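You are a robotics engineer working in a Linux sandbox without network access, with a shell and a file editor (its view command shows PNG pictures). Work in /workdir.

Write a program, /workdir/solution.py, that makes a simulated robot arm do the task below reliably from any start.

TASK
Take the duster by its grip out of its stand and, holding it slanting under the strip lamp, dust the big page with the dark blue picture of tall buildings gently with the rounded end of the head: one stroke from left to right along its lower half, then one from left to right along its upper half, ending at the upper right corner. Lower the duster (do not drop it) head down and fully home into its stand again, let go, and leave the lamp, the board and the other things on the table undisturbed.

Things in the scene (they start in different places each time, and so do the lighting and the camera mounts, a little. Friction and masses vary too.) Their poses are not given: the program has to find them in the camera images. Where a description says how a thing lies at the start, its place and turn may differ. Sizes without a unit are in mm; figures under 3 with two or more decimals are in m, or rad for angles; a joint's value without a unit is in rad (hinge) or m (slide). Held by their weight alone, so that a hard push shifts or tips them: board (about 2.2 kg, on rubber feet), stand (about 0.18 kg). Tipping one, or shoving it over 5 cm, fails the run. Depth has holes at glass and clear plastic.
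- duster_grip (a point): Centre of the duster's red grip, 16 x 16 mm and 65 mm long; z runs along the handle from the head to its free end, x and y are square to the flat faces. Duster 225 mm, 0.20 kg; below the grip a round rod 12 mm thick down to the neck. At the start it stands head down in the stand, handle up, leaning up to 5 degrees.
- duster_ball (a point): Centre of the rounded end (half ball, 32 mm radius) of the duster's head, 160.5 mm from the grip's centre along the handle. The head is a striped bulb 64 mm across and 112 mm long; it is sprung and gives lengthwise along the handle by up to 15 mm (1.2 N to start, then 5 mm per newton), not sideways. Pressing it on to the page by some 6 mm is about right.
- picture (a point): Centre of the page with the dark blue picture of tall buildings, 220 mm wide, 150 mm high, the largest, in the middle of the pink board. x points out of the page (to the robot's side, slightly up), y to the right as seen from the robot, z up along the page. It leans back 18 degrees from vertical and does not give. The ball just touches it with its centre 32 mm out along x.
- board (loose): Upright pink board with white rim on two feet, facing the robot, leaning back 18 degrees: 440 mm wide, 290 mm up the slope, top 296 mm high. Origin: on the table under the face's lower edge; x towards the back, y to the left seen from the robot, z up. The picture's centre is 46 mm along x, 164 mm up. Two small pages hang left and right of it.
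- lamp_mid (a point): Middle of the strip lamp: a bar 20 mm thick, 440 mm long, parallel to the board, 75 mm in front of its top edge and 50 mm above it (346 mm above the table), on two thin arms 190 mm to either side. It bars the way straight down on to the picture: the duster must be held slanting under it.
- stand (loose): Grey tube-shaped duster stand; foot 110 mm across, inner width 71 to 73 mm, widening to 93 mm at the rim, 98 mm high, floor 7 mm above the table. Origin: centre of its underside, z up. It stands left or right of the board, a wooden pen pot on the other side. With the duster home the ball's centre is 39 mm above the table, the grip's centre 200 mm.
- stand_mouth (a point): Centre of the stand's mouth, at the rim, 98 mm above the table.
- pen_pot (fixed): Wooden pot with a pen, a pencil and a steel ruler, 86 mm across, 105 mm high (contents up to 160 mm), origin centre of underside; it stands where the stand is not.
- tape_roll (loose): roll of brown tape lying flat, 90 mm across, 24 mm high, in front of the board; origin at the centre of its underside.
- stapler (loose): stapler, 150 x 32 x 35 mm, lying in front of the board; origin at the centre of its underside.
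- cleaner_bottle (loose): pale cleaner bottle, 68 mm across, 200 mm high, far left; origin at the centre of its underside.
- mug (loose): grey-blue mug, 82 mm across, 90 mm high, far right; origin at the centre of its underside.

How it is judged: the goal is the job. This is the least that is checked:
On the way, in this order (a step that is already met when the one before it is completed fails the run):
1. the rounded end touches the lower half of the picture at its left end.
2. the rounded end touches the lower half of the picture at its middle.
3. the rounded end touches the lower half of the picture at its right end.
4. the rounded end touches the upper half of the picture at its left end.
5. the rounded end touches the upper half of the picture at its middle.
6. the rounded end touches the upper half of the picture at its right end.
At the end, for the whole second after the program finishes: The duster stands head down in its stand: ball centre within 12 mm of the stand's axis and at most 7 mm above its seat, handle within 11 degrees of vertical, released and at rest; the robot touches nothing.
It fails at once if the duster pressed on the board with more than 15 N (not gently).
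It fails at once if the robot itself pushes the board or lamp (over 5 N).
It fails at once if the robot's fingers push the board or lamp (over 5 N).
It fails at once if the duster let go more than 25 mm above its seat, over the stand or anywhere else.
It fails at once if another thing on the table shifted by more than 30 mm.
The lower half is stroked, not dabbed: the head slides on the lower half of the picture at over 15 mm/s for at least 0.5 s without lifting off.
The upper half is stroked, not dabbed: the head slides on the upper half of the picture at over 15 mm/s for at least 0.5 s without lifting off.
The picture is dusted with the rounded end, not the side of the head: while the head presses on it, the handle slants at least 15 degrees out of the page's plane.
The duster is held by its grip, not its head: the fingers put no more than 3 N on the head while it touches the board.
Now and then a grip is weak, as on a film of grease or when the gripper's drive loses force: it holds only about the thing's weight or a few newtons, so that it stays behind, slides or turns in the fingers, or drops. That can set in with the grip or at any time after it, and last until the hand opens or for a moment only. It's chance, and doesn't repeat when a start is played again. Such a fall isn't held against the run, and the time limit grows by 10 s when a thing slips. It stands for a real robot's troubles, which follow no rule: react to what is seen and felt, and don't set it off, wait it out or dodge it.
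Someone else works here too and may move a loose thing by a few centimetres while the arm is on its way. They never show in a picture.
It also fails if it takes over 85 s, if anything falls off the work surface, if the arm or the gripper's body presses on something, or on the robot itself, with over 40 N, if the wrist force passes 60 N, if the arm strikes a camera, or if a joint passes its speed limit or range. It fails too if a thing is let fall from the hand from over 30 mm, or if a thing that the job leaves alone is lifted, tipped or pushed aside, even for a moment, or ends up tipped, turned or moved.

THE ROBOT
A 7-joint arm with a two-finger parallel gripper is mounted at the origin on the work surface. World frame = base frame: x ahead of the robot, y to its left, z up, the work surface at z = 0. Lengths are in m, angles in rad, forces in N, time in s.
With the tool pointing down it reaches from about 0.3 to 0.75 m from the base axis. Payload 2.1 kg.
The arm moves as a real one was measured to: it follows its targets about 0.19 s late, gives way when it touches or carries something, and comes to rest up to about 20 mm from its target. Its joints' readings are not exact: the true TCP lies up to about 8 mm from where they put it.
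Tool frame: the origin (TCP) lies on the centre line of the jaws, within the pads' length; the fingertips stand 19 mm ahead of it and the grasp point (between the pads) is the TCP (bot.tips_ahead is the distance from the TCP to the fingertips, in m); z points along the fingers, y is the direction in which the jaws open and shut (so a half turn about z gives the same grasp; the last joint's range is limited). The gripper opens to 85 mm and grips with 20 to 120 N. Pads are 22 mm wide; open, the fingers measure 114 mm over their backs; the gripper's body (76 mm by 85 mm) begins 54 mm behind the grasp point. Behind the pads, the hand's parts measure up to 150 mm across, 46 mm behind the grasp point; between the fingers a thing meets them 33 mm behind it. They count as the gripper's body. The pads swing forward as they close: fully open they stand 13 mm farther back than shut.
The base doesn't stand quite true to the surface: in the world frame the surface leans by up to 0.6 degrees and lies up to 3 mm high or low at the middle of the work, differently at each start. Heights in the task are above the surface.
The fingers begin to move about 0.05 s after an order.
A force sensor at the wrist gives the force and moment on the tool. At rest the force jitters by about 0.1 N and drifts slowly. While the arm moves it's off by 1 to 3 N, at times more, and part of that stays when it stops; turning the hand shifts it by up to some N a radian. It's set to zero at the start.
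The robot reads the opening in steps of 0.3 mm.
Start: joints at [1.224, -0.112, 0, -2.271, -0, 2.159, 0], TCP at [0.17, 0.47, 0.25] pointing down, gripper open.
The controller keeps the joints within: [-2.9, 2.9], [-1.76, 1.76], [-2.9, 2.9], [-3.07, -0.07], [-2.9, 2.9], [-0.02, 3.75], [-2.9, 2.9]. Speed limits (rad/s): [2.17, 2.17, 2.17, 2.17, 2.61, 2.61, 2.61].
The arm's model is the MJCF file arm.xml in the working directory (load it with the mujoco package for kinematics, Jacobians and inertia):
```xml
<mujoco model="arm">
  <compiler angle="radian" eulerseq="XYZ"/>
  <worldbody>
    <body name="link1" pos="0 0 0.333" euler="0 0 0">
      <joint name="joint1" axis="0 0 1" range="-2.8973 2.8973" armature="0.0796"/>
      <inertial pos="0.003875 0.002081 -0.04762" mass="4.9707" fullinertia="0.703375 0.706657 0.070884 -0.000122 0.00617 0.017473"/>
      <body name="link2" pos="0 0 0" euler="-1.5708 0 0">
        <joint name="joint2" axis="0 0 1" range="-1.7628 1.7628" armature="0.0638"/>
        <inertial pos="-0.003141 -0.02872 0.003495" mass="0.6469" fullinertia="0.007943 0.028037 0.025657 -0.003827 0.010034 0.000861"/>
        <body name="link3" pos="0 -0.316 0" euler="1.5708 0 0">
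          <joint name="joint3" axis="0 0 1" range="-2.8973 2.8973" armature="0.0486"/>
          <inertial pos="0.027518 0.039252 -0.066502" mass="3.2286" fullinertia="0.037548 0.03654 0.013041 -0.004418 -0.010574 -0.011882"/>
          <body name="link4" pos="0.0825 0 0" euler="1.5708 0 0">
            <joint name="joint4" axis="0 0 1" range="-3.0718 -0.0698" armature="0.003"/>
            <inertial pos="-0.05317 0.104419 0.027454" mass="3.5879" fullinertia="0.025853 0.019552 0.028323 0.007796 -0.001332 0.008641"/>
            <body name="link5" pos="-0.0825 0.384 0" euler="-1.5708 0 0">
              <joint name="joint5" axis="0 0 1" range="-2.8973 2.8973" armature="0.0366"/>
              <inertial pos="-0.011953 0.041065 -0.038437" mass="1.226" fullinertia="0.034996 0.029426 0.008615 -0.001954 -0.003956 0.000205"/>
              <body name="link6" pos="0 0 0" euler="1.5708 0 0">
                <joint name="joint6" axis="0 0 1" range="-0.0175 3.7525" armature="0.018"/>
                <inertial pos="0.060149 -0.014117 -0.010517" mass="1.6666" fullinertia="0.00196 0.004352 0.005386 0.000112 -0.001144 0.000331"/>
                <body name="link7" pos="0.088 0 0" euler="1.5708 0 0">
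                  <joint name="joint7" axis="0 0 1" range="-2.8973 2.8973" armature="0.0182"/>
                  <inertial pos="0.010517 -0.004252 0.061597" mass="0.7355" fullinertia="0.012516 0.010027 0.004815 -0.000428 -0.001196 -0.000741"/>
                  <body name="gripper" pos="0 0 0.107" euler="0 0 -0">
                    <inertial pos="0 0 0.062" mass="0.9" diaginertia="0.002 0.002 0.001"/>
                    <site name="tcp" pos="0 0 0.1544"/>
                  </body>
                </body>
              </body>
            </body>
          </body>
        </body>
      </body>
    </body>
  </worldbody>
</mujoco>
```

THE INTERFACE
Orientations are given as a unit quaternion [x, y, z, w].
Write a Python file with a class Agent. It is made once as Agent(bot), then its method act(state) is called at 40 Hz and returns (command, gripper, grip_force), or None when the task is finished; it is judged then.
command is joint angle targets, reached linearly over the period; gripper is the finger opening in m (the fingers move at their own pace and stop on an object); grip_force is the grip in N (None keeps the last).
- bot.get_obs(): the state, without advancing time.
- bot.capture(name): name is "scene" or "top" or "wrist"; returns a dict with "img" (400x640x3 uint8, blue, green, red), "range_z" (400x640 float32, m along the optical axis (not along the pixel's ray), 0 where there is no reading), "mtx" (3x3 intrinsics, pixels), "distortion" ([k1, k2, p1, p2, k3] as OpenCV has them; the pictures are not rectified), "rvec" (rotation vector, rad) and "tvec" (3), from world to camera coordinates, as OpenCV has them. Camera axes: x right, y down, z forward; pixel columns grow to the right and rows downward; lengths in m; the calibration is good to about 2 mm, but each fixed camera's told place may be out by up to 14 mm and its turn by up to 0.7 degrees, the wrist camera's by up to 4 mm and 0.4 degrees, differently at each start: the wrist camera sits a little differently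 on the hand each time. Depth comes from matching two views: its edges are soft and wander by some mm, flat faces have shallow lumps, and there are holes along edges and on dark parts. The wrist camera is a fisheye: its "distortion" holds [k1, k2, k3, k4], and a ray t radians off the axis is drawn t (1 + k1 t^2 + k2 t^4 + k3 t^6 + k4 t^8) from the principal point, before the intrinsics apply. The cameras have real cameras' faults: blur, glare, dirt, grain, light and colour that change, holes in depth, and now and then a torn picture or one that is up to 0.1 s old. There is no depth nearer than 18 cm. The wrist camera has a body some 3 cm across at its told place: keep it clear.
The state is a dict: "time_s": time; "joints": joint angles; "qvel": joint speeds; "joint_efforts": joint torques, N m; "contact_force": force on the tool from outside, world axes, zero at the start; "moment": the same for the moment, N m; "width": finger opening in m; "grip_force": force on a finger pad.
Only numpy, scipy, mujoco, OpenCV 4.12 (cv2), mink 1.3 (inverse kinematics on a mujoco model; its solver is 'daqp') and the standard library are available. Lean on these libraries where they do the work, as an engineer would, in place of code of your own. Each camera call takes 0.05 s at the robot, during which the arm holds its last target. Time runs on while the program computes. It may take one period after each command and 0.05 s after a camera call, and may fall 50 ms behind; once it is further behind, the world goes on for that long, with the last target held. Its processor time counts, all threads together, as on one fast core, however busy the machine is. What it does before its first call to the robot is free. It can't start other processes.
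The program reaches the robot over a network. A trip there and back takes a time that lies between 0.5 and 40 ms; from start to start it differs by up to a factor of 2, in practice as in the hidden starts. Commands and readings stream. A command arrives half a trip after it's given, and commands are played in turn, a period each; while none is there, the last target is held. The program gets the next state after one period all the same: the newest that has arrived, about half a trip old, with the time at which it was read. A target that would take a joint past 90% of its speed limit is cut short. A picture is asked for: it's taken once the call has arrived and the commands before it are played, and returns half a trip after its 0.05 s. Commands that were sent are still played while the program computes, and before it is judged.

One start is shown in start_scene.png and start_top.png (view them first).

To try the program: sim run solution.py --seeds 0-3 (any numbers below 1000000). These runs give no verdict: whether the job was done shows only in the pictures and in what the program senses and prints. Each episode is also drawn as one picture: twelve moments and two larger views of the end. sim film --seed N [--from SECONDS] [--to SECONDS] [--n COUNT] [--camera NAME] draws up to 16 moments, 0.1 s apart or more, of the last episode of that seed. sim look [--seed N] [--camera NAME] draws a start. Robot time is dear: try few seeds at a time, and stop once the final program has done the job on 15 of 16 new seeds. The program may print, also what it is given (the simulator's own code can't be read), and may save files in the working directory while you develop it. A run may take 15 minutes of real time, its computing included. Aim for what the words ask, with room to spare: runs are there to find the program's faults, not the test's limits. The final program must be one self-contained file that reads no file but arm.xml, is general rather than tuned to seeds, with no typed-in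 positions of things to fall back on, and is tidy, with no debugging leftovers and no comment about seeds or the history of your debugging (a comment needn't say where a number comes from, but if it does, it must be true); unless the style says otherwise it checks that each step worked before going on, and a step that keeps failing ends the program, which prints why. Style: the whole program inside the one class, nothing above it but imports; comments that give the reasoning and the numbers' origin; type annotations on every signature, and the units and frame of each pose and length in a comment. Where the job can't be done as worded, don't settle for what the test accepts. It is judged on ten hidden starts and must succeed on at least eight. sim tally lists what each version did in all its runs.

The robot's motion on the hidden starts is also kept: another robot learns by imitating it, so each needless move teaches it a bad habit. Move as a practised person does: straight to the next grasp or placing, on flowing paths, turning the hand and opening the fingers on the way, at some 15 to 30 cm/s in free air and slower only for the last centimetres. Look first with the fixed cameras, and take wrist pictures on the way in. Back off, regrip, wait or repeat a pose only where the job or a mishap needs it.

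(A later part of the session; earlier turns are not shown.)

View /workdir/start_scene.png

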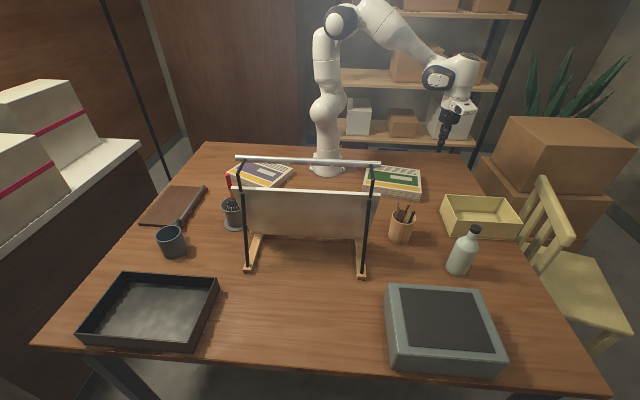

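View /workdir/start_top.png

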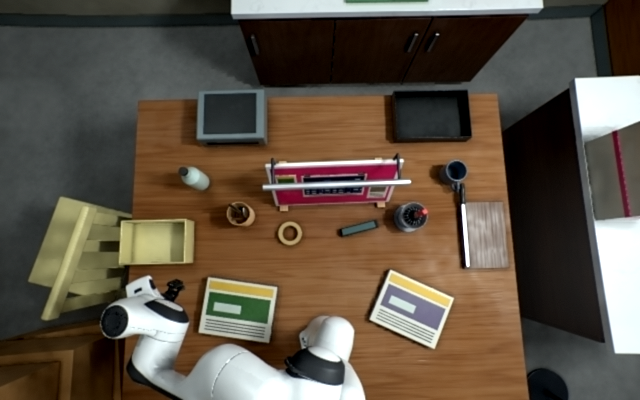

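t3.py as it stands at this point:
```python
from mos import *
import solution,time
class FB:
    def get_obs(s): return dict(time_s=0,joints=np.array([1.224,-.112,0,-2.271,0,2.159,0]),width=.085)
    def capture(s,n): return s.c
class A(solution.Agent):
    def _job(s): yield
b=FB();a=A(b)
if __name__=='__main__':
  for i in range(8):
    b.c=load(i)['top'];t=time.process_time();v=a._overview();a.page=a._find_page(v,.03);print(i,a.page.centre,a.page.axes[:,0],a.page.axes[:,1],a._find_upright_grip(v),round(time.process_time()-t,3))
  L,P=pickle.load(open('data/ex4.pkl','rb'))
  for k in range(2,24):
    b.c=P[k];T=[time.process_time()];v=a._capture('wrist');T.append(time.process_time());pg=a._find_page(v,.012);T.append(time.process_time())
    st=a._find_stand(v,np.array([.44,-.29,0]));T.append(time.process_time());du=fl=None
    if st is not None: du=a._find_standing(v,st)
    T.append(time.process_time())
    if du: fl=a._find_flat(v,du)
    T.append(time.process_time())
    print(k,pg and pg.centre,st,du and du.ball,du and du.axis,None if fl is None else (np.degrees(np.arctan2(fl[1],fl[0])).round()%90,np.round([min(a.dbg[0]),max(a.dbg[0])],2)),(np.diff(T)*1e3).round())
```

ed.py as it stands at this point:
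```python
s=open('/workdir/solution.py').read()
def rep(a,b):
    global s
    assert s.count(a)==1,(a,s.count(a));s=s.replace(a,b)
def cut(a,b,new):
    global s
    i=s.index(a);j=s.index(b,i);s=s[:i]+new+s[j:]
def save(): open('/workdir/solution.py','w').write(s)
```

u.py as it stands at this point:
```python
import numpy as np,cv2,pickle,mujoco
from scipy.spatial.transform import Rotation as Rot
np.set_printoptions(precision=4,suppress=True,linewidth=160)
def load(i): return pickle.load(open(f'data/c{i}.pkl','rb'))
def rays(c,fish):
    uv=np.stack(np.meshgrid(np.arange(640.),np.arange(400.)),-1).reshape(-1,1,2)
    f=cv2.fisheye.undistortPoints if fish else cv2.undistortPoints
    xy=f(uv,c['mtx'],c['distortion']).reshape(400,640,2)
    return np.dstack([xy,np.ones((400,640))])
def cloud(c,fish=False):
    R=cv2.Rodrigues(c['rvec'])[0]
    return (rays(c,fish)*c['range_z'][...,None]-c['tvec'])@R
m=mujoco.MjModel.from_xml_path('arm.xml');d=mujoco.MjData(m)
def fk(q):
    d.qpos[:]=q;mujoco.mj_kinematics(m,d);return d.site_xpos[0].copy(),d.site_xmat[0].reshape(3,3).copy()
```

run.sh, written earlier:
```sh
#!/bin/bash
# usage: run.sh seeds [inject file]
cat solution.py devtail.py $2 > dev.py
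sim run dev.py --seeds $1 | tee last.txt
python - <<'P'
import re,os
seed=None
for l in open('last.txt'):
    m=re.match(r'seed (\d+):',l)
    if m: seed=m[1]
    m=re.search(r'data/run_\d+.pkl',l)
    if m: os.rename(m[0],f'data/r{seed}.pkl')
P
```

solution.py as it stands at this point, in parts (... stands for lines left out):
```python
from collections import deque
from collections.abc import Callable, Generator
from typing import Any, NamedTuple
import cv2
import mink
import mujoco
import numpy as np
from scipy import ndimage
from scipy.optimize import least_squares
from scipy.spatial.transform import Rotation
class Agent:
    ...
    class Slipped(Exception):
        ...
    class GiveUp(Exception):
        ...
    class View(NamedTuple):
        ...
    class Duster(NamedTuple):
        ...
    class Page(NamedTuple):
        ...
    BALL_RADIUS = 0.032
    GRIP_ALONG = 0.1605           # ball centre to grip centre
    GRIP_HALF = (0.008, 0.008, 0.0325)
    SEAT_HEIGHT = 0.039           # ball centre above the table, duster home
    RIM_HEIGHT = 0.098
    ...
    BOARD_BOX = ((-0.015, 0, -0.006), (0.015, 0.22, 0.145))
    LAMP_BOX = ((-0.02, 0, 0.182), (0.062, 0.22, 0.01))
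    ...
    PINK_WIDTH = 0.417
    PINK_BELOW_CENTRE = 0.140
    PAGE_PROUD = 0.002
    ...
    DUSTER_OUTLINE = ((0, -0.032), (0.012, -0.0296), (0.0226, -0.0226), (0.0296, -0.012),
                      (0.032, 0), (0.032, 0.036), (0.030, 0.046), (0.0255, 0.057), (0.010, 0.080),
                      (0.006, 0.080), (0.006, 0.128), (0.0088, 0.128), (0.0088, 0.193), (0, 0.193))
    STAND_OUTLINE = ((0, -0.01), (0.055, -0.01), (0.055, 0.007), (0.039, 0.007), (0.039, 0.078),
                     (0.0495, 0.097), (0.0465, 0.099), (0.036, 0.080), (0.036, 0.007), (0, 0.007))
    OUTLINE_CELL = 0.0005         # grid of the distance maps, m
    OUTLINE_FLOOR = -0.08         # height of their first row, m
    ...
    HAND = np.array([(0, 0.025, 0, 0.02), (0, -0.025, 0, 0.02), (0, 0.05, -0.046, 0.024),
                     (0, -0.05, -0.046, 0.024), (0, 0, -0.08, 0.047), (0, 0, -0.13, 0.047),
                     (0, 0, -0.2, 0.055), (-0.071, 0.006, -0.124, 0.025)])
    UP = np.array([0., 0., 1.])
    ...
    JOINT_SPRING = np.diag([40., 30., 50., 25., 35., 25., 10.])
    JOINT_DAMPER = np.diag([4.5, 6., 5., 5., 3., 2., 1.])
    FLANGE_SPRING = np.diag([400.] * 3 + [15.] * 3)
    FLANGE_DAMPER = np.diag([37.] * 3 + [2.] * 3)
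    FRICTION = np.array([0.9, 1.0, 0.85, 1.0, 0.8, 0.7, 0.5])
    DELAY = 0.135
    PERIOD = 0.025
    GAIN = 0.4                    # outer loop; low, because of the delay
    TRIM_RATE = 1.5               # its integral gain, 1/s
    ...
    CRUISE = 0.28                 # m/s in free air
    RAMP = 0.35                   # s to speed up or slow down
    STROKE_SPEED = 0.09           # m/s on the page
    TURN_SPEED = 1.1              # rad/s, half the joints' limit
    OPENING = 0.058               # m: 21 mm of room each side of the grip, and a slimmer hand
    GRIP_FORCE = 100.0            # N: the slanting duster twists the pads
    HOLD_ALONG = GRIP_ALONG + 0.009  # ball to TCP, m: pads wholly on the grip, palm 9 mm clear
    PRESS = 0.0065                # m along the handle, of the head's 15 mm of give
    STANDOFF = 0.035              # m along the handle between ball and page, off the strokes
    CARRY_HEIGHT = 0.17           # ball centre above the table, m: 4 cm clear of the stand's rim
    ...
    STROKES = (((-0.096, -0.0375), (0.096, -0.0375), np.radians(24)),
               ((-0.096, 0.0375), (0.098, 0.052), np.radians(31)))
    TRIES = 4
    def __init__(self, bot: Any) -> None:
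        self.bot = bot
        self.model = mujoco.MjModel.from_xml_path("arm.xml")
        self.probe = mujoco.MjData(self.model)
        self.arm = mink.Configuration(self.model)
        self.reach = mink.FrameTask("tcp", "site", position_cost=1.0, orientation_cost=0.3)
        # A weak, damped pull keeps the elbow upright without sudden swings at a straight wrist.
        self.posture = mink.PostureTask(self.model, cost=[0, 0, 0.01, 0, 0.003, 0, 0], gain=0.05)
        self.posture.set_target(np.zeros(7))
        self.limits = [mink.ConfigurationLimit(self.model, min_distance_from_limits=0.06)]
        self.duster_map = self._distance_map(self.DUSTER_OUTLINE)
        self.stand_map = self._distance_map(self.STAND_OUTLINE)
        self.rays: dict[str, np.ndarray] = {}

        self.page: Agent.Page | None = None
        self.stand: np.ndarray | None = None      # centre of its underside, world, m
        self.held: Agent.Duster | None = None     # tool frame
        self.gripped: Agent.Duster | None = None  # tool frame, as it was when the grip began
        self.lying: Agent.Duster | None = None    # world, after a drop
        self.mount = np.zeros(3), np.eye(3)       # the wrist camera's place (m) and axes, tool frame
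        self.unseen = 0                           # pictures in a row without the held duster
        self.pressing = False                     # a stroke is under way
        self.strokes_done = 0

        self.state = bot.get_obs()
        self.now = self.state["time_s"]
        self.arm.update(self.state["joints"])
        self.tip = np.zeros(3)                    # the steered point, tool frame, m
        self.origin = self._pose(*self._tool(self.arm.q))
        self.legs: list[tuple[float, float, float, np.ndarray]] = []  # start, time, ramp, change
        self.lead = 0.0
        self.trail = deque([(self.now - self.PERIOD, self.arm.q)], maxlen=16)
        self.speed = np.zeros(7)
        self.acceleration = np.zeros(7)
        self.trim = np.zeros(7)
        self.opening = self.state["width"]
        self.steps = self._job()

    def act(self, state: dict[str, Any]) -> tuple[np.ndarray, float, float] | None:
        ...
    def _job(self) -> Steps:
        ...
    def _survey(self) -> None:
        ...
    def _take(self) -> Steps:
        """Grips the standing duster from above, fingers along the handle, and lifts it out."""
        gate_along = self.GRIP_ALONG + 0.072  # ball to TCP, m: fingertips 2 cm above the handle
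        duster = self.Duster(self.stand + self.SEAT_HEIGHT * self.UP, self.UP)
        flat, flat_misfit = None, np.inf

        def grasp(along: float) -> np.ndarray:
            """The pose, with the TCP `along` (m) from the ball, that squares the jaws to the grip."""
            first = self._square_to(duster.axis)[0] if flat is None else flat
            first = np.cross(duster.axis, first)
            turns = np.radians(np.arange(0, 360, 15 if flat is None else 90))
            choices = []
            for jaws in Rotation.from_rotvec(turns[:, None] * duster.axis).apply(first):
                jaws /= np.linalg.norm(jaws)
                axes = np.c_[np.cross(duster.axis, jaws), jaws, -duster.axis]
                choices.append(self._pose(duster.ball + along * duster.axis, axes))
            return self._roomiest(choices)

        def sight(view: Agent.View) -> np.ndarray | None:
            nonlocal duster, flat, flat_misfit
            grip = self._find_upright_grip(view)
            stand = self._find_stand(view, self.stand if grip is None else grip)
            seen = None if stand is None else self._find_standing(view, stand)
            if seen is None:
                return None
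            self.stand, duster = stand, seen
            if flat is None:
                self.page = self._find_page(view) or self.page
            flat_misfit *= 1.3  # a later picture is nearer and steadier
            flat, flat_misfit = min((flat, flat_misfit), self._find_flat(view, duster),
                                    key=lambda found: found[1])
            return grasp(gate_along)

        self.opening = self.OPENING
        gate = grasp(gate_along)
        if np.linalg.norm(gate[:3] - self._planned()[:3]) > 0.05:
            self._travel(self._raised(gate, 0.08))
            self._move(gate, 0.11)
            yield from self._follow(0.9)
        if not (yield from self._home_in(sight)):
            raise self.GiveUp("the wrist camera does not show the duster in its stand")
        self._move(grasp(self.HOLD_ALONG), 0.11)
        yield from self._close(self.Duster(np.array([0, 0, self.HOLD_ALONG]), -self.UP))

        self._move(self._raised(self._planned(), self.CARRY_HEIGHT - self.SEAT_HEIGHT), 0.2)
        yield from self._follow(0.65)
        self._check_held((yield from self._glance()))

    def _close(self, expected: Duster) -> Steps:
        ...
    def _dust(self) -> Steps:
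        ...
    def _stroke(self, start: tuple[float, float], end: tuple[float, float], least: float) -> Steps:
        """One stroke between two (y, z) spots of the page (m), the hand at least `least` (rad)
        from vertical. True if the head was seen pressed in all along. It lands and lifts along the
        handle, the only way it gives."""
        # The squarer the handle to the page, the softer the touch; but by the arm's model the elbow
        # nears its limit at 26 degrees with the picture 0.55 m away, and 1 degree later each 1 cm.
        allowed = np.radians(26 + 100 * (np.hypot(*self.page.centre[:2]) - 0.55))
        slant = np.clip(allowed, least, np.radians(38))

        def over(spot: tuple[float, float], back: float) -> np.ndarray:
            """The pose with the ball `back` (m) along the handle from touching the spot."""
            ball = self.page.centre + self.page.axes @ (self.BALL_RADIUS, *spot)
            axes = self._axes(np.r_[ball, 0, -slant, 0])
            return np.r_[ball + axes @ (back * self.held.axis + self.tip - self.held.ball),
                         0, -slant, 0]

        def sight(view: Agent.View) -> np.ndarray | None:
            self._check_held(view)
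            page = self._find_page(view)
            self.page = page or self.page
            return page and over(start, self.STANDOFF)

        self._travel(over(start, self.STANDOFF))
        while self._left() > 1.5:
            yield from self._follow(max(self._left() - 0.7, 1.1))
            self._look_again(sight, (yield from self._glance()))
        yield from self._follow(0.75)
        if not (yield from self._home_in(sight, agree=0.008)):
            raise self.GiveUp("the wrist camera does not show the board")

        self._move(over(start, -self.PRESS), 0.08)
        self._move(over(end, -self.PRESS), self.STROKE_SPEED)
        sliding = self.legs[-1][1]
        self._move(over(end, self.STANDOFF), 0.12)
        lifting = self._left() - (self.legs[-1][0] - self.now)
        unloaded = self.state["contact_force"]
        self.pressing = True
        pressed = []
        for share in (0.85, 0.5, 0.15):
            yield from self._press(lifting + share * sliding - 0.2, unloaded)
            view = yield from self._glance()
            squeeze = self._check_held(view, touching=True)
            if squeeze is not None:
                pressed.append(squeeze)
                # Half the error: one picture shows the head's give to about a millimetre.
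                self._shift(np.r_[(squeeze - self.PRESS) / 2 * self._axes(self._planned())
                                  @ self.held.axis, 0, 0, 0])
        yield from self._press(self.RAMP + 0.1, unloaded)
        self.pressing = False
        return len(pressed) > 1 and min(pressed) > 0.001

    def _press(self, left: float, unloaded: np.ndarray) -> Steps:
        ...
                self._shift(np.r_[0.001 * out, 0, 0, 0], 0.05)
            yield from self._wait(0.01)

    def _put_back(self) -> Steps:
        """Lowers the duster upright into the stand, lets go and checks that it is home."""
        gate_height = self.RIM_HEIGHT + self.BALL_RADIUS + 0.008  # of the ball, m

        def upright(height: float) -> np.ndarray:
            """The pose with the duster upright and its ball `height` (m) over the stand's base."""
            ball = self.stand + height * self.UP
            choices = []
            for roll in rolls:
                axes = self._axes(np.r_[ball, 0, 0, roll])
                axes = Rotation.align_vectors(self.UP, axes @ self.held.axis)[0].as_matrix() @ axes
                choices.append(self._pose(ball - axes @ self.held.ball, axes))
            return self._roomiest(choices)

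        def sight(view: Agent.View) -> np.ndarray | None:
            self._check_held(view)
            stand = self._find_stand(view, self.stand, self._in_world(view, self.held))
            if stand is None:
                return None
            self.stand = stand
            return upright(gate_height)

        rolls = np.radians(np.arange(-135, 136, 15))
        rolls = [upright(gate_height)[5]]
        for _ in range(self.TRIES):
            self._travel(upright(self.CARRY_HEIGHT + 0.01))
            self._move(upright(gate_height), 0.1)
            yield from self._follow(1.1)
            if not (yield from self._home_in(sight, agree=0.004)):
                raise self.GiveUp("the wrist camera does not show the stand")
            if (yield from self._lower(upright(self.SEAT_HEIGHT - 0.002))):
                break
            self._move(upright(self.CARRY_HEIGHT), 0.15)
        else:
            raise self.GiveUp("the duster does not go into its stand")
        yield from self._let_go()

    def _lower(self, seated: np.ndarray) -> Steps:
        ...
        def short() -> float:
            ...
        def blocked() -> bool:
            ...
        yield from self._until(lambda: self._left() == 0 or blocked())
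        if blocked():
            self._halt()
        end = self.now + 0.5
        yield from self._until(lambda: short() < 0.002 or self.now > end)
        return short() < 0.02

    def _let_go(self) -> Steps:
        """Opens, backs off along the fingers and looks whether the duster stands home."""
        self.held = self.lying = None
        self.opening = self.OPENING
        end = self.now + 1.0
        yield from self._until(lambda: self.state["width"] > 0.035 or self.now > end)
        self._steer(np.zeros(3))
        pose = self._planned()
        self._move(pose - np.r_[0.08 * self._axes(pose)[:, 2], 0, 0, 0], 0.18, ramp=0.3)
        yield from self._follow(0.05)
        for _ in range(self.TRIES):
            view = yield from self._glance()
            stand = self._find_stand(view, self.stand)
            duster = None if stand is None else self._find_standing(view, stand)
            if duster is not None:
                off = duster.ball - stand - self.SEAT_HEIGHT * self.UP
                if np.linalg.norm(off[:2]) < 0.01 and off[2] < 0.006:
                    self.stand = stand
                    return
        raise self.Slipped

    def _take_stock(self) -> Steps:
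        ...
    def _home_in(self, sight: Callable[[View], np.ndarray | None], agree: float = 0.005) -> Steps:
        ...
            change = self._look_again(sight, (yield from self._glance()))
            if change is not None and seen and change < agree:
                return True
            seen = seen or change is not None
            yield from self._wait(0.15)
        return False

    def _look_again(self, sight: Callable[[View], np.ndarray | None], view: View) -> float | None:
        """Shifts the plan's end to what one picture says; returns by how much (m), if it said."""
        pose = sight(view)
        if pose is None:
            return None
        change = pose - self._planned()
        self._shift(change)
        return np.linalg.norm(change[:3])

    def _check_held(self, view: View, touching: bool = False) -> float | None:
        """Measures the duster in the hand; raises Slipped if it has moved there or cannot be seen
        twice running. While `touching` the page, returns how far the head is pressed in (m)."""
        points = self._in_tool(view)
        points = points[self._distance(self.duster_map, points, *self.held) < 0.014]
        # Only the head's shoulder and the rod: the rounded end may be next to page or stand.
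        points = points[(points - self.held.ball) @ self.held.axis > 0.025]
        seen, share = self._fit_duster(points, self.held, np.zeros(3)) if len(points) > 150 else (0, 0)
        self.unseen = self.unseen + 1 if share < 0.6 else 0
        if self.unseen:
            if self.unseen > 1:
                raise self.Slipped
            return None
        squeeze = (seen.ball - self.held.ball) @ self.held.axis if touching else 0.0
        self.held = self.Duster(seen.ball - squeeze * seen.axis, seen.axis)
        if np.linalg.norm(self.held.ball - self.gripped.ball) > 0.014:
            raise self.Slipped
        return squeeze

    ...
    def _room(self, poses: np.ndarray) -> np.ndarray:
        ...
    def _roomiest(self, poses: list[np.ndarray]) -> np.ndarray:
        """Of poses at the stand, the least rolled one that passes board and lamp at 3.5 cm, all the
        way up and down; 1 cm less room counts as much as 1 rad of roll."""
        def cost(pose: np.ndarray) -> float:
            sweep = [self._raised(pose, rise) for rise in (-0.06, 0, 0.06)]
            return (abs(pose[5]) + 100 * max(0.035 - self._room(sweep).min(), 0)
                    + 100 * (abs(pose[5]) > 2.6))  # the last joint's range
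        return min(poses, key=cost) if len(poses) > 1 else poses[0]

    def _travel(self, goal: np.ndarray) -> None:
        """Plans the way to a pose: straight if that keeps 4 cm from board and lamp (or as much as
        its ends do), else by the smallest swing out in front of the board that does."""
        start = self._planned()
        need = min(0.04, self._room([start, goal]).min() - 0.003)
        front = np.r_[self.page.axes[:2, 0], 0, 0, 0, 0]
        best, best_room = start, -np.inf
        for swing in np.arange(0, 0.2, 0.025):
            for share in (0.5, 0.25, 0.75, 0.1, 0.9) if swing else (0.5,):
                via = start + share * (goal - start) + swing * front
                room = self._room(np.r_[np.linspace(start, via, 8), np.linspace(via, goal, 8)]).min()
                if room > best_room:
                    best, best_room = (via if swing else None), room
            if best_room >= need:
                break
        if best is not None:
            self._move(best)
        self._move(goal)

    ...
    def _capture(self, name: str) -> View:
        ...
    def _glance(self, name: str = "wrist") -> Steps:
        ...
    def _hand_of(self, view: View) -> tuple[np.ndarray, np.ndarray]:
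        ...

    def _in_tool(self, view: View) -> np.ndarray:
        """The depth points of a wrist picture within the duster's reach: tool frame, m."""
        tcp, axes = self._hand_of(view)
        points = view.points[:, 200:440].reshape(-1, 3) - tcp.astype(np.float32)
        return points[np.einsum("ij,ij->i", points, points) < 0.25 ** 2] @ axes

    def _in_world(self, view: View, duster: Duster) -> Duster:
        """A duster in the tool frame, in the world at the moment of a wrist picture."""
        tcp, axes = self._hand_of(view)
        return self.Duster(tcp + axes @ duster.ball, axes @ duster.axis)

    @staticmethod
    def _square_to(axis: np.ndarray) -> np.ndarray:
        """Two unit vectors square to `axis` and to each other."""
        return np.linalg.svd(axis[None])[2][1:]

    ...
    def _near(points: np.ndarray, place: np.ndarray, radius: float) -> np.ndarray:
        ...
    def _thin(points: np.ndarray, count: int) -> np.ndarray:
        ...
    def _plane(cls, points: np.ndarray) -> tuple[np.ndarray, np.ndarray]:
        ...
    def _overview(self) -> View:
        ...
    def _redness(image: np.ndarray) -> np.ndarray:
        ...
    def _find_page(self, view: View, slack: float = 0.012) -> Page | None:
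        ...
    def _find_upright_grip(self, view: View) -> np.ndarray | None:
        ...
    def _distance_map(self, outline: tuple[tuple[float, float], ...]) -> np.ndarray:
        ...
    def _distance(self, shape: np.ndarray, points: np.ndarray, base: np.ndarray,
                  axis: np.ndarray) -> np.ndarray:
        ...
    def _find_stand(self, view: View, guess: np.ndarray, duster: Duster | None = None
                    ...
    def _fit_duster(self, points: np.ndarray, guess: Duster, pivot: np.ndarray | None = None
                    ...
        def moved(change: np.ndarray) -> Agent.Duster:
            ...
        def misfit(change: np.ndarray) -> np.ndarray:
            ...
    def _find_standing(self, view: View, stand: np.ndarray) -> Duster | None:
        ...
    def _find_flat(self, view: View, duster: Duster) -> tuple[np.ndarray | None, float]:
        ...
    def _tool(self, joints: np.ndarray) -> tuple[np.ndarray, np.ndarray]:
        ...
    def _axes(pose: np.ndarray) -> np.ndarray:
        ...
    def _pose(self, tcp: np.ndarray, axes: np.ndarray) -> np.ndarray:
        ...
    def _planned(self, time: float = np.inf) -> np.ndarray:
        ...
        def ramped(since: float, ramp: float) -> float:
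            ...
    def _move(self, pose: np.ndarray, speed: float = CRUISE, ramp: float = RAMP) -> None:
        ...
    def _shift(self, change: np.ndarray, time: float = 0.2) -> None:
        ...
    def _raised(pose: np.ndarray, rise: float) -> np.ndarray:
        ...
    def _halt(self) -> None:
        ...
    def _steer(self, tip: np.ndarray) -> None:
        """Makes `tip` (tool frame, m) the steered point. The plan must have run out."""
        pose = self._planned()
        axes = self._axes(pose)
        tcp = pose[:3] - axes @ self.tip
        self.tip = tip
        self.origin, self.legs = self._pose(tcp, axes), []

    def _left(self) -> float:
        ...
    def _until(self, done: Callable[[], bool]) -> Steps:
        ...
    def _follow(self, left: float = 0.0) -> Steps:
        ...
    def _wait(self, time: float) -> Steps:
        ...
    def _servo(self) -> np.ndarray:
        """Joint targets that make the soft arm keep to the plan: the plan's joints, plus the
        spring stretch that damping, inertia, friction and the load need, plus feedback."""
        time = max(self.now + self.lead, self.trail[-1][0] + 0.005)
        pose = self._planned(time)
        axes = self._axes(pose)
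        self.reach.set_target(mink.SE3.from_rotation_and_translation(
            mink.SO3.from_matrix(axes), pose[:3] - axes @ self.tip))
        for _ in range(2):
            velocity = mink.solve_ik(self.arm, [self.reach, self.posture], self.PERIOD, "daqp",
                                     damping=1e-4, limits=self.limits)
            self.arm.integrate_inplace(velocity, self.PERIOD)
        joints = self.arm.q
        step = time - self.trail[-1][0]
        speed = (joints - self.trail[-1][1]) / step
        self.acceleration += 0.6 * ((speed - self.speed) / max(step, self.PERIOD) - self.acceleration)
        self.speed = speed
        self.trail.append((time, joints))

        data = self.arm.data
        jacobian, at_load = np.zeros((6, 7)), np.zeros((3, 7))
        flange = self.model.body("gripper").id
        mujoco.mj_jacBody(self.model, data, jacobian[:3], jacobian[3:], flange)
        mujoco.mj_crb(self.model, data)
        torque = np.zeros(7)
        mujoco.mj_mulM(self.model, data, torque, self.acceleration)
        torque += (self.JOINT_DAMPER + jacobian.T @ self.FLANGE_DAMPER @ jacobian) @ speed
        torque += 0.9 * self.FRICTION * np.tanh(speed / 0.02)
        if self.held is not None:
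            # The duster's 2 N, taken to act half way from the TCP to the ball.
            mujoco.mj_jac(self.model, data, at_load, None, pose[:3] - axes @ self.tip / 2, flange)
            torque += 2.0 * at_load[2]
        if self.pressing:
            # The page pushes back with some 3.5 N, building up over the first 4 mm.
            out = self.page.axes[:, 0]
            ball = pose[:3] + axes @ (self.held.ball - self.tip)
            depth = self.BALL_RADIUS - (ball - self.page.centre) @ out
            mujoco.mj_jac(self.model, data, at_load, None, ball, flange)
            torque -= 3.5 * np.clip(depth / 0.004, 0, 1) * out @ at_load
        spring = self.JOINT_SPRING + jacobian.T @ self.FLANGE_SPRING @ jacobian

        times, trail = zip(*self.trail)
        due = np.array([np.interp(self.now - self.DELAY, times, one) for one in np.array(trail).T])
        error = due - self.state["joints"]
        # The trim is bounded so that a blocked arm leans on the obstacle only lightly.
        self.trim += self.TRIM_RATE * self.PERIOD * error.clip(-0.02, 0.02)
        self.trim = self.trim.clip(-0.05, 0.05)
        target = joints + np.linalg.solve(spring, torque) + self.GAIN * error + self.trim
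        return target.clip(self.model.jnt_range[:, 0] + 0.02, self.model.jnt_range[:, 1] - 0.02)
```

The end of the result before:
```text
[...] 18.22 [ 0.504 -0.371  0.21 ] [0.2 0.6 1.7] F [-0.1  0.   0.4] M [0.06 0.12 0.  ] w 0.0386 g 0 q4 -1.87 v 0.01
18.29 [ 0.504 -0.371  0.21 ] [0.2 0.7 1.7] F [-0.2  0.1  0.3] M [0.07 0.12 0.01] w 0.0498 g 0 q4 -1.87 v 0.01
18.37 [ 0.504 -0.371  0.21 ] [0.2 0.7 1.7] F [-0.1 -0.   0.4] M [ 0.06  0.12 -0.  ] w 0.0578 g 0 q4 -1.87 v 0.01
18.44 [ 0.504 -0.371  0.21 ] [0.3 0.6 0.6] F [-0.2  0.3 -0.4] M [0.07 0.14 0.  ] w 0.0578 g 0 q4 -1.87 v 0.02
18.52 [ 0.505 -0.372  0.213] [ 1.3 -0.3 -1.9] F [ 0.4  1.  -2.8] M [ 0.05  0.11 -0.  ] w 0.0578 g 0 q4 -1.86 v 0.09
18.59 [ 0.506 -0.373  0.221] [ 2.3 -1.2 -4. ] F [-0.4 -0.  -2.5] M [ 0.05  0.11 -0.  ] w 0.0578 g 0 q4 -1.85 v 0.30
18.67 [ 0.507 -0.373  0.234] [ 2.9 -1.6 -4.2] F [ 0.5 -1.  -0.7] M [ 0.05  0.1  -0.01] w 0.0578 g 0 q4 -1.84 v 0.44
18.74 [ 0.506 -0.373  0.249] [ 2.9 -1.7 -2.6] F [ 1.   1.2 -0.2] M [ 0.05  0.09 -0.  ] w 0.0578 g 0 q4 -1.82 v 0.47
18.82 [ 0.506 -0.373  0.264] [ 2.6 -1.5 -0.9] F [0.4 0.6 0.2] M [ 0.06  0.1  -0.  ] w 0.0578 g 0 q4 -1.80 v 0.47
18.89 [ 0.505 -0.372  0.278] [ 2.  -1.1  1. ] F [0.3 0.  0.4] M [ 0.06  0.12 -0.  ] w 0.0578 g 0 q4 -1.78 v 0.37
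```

```bash
cd /workdir; cat > t6.py <<'E'
from t3 import *
import sys
ims=[]
for s in sys.argv[1:]:
    L,P,ev=pickle.load(open(f'data/r{s}.pkl','rb'))
    for t,n,c in P[2:5]:
        ims.append(c['img'][170:310,260:390])
mos(ims,6,sc=2.4)
E
python t6.py 0 1 2 4
```

View /workdir/m.png

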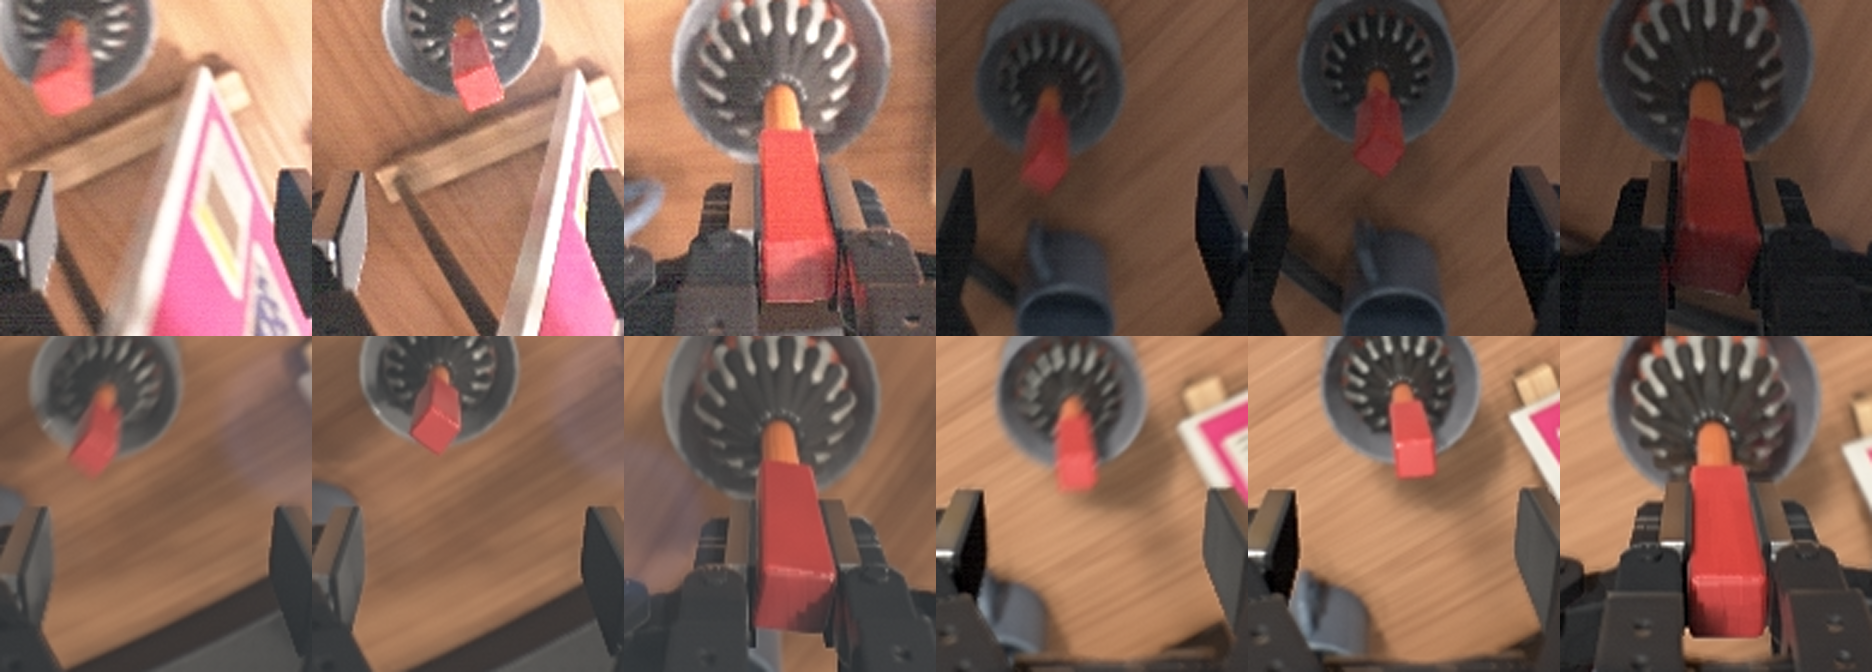

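```bash
cd /workdir; python - <<'E'
from ed import *
# servo: rate limit
cut("        time = max(self.now + self.lead","        axes = self._axes(pose)\n        self.reach","""        time = max(self.now + self.lead, self.trail[-1][0] + 0.005)
        step = time - self.trail[-1][0]
        # After a picture the plan has run on. What a fast joint could not make up in one period is
        # put off instead: a target cut short in one joint alone would bend the path.
        late = max(step - self.LONGEST_STEP / (np.abs(self.speed).max() + 1e-6), 0.0)
        self.legs = [(start + late, *rest) for start, *rest in self.legs]
        step -= late
        pose = self._planned(time)
""")
rep("""        step = time - self.trail[-1][0]
        speed = (joints""","""        speed = (joints""")
rep("""        return target.clip(self.model.jnt_range[:, 0] + 0.02, self.model.jnt_range[:, 1] - 0.02)
""","""        change = target.clip(*(self.model.jnt_range + (0.02, -0.02)).T) - self.target
        self.target = self.target + change / max(np.abs(change).max() / 0.048, 1.0)
        return self.target
""")
rep("        self.trim = np.zeros(7)\n","        self.trim = np.zeros(7)\n        self.target = self.arm.q\n")
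rep("    GAIN =","    LONGEST_STEP = 0.04           # rad a period; the controller cuts targets short at 0.049\n    GAIN =")
# take
rep("""            self.stand, duster = stand, seen
            if flat is None:
                self.page = self._find_page(view) or self.page
            flat_misfit *= 1.3  # a later picture is nearer and steadier
""","""            if flat is None:
                # The top camera may be 3 cm out. If the board does not show here, assume the worse:
                # that it is out alike, if that brings it nearer.
                drift = (stand - self.stand) * (1, 1, 0)
                nearer = drift @ (stand - self.page.centre) > 0
                self.page = self._find_page(view) or self.Page(self.page.centre + nearer * drift,
                                                               self.page.axes)
            self.stand, duster = stand, seen
            flat_misfit *= 2  # a later picture is nearer and steadier
""")
rep("""            return grasp(gate_along)

""","""            return grasp(aim)

""")
rep("""        gate_along = self.GRIP_ALONG + 0.072  # ball to TCP, m: fingertips 2 cm above the handle
""","""        aim = self.GRIP_ALONG + 0.072  # ball to TCP, m: at first the tips stay 2 cm above the handle
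""")
cut("        gate = grasp(gate_along)","        yield from self._close(","""        gate = grasp(aim)
        if np.linalg.norm(gate[:3] - self._planned()[:3]) > 0.05:
            # Until the wrist camera has had its look, keep 4.5 cm from the board.
            aside = self.page.axes[:2, 1] * np.sign((gate[:3] - self.page.centre) @ self.page.axes[:, 1])
            gate[:2] += aside * max(0.045 - self._room([gate])[0], 0)
            self._travel(self._raised(gate, 0.075))
            self._move(gate, 0.11)
            yield from self._follow(0.9)
        if not (yield from self._home_in(sight)):
            raise self.GiveUp("the wrist camera does not show the duster in its stand")
        aim = self.HOLD_ALONG
        self._move(grasp(aim), 0.11)
        # One more look, from nearest by: only this shows the grip's flats to a few degrees.
        yield from self._follow(0.9)
        self._look_again(sight, (yield from self._glance()), most=0.008)
""")
rep("""view: View) -> float | None:
        \"\"\"Shifts the plan's end to what one picture says; returns by how much (m), if it said.\"\"\"
""","""view: View,
                    most: float = np.inf) -> float | None:
        \"\"\"Shifts the plan's end to what one picture says, unless that is over `most` (m) away;
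        returns how far (m), if it says anything.\"\"\"
""")
rep("""        self._shift(change)
        return np.linalg.norm(change[:3])""","""        distance = np.linalg.norm(change[:3])
        if distance < most:
            self._shift(change)
        return distance""")
cut("        \"\"\"Of poses at the stand","        return min(poses","""        \"\"\"Of poses at the stand, the least rolled one that passes board and lamp at about 3.5 cm
        all the way up and down. The roll already planned is slightly preferred.\"\"\"
        planned = self._planned()[5]

        def cost(pose: np.ndarray) -> float:
            room = self._room([self._raised(pose, rise) for rise in (-0.06, 0, 0.06)]).min()
            return (abs(pose[5]) + 0.5 * abs(pose[5] - planned) + (max(0.035 - room, 0) / 0.01) ** 2
                    + 100 * (abs(pose[5]) > 2.6))  # the last joint's range
""")
cut("        \"\"\"Plans the way to a pose","        if best is not None","""        \"\"\"Plans the way to a pose: straight if that keeps 4 cm from board and lamp (less next to an
        end that is nearer itself), else by the smallest swing out in front of the board that does.\"\"\"
        start = self._planned()
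        ends = np.array([start, goal])
        end_rooms = self._room(ends) - 0.004
        front = np.r_[self.page.axes[:2, 0], 0, 0, 0, 0]
        best, best_spare = None, -np.inf
        for swing in np.arange(0, 0.2, 0.03):
            for share in (0.5, 0.2, 0.8) if swing else (0.5,):
                via = start + share * (goal - start) + swing * front
                way = np.r_[np.linspace(start, via, 8), np.linspace(via, goal, 8)]
                from_ends = np.linalg.norm(way[:, None, :3] - ends[:, :3], axis=2)
                need = (end_rooms + 0.12 * from_ends).min(1).clip(max=0.04)
                spare = (self._room(way) - need).min()
                if spare > best_spare:
                    best, best_spare = (via if swing else None), spare
            if best_spare >= 0:
                break
""")
rep("""        self._move(over(start, -self.PRESS), 0.08)
        self._move(over(end, -self.PRESS), self.STROKE_SPEED)""","""        deep = self.PRESS + 0.003  # pads and arm yield about 3 mm before the head does
        self._move(over(start, -deep), 0.09)
        self._move(over(end, -deep), self.STROKE_SPEED)""")
rep("self._move(over(end, self.STANDOFF), 0.12)","self._move(over(end, 0.025), 0.12)")
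# put back
rep("            return upright(gate_height)\n","            return upright(aim)\n")
cut("        gate_height = self.RIM","\n        def upright","        gate = aim = self.RIM_HEIGHT + self.BALL_RADIUS + 0.008  # the ball's height, m\n")
cut("        rolls = [upright(gate_height)","    def _let_go","""        rolls = [upright(gate)[5]]
        for _ in range(self.TRIES):
            aim = gate
            self._travel(upright(self.CARRY_HEIGHT + 0.015))
            self._move(upright(gate), 0.09)
            yield from self._follow(0.85)
            if not (yield from self._home_in(sight, agree=0.006)):
                raise self.GiveUp("the wrist camera does not show the stand")
            # Aimed 4 mm into the head's spring, so that the stand bears the duster for certain.
            aim = self.SEAT_HEIGHT - 0.004
            self._move(upright(aim + 0.014), 0.12)
            self._move(upright(aim), 0.04)
            # The tube leaves 4 mm all round: a last look as the head enters the funnel.
            yield from self._follow(1.2)
            self._look_again(sight, (yield from self._glance()), most=0.006)
            if (yield from self._seat()):
                break
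            self._move(upright(self.CARRY_HEIGHT), 0.15)
        else:
            raise self.GiveUp("the duster does not go into its stand")
        yield from self._let_go()

    def _seat(self) -> Steps:
        \"\"\"Follows the plan down to its end, or until something resists; True if that is the seat.\"\"\"
        seat = self._planned()[2]
        hanging = self.state["contact_force"][2]

        def blocked() -> bool:
            # More than the head's spring bears (4.2 N) and the sensor errs by when moving slowly.
            return self.state["contact_force"][2] - hanging > 6.0

        yield from self._until(lambda: self._left() == 0 or blocked())
        if blocked():
            self._halt()
        tcp, axes = self._tool(self.state["joints"])
        return (tcp + axes @ self.tip)[2] - seat < 0.018

""")
rep("""self.state["width"] > 0.035""","""self.state["width"] > 0.024""")
rep("""        self._move(pose - np.r_[0.08""","""        self._move(pose - np.r_[0.075""")
save()
E
cat > summ.py <<'E'
from u import *
import sys,re
for s in sys.argv[1:]:
    L,P,ev=pickle.load(open(f'data/r{s}.pkl','rb'))
    num=lambda e:[float(x) for x in re.findall(r'-?\d+\.\d*(?:e-?\d+)?',e)]
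    w=[l[0]['width'] for l in L if l[0]['grip_force']>60]
    sq=[round(num(e)[1]*1e3,1) for e in ev if '_check_held' in e and 'SLIP' not in e and 'None' not in e and num(e)[1]!=0]
    st=[num(e)[1:] for e in ev if '_find_stand [' in e];du=[num(e)[1:] for e in ev if '_find_standing D' in e]
    err=max(np.linalg.norm(fk(l[0]['joints'])[0]+fk(l[0]['joints'])[1]@l[3]-l[2][:3]) for l,n in zip(L,L[1:]) if n[0]['time_s']-l[0]['time_s']<.03)
    fl=[(round(np.degrees(np.arctan2(num(e)[2],num(e)[1]))%90),round(num(e)[4],1)) for e in ev if '_find_flat (arr' in e]
    none=[re.search(r'_\w+',e)[0][1:] for e in ev if 'None' in e and 'look' not in e and 'page' not in e]
    ti=[i for i,e in enumerate(ev) if '_close' in e][0];s0=[num(e)[1:] for e in ev[:ti] if '_find_stand [' in e][-1]
    print(s,'T%.1f'%L[-1][0]['time_s'],'w%.1f'%(np.median(w)*1e3),fl,'sq',sq,'lean0 %.1f end %.1f'%(np.degrees(np.arccos(du[1][5])),np.degrees(np.arccos(du[-1][5]))),'off',((np.array(du[-1][:3])-st[-1]-[0,0,.039])*1e3).round(),'standmv',((np.array(st[-1])-s0)[:2]*1e3).round(),'err%.0f'%(err*1e3),'pics',len(P),none,[e for e in ev if 'SLIP' in e])
E
./run.sh 3-8 | grep -v drawn; python summ.py 3 4 5 6 7 8
```

```text
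seed 3: ran (20.91 s, 0.05 s of it while the program computed)
  peaks (forces smoothed over 0.04 s; joint_speed as a share of its limit): {'wrist_N': 5.56, 'joint_speed': 0.55}
  printed:
    data/run_217347365.pkl t=19.5 strokes 2
seed 4: ran (19.91 s, 0.05 s of it while the program computed)
  peaks (forces smoothed over 0.04 s; joint_speed as a share of its limit): {'wrist_N': 5.6, 'joint_speed': 0.44}
  printed:
    data/run_217344802.pkl t=18.5 strokes 2
seed 5: ran (18.1 s, 0.12 s of it while the program computed)
  peaks (forces smoothed over 0.04 s; joint_speed as a share of its limit): {'wrist_N': 5.56, 'joint_speed': 0.49}
  printed:
    data/run_217339872.pkl t=16.7 strokes 2
seed 6: ran (17.96 s)
  peaks (forces smoothed over 0.04 s; joint_speed as a share of its limit): {'wrist_N': 5.86, 'joint_speed': 0.64}
  printed:
    data/run_217341925.pkl t=16.6 strokes 2
seed 7: ran (19.58 s)
  peaks (forces smoothed over 0.04 s; joint_speed as a share of its limit): {'wrist_N': 5.73, 'joint_speed': 0.63}
  printed:
    data/run_217414774.pkl t=18.3 strokes 2
seed 8: ran (17.78 s)
  peaks (forces smoothed over 0.04 s; joint_speed as a share of its limit): {'wrist_N': 6.17, 'joint_speed': 0.63}
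  printed:
    data/run_217415123.pkl t=16.5 strokes 2
6 run
3 T19.4 w14.6 [(55, 0.7), (65, 0.9), (60, 0.7)] sq [5.4, 7.2, 7.5, 4.5, 5.8, 8.4] lean0 0.0 end 5.0 off [-1. -0.  1.] standmv [0. 0.] err19 pics 22 [] []
4 T18.4 w14.6 [(71, 1.1), (66, 0.5), (66, 0.6)] sq [5.0, 8.4, 7.1, 3.5, 6.9, 6.5] lean0 1.1 end 4.9 off [-3. -1. -2.] standmv [ 1. -0.] err16 pics 22 [] []
5 T16.6 w14.6 [(26, 0.9), (26, 0.9), (21, 0.5)] sq [9.6, 10.0, 8.8, 6.0, 7.0, 7.8] lean0 0.8 end 4.9 off [-1.  1. -2.] standmv [2. 1.] err21 pics 20 [] []
6 T16.6 w14.9 [(30, 1.1), (30, 0.5), (35, 0.7)] sq [10.6, 11.7, 9.0, 5.1, 7.1, 5.5] lean0 0.0 end 7.9 off [ 1. -3. -2.] standmv [0. 2.] err33 pics 20 [] []
7 T18.2 w14.6 [(30, 1.1), (41, 1.0), (40, 0.8)] sq [9.0, 9.2, 10.1, 4.9, 6.9, 8.2] lean0 0.8 end 4.4 off [2. 1. 1.] standmv [-1. -0.] err35 pics 22 [] []
8 T16.4 w14.6 [(40, 0.9), (50, 0.8), (45, 0.5)] sq [11.5, 12.9, 8.3, 5.9, 7.7, 6.4] lean0 0.0 end 5.4 off [ 0. -1. -0.] standmv [-4.  0.] err22 pics 20 [] []
```

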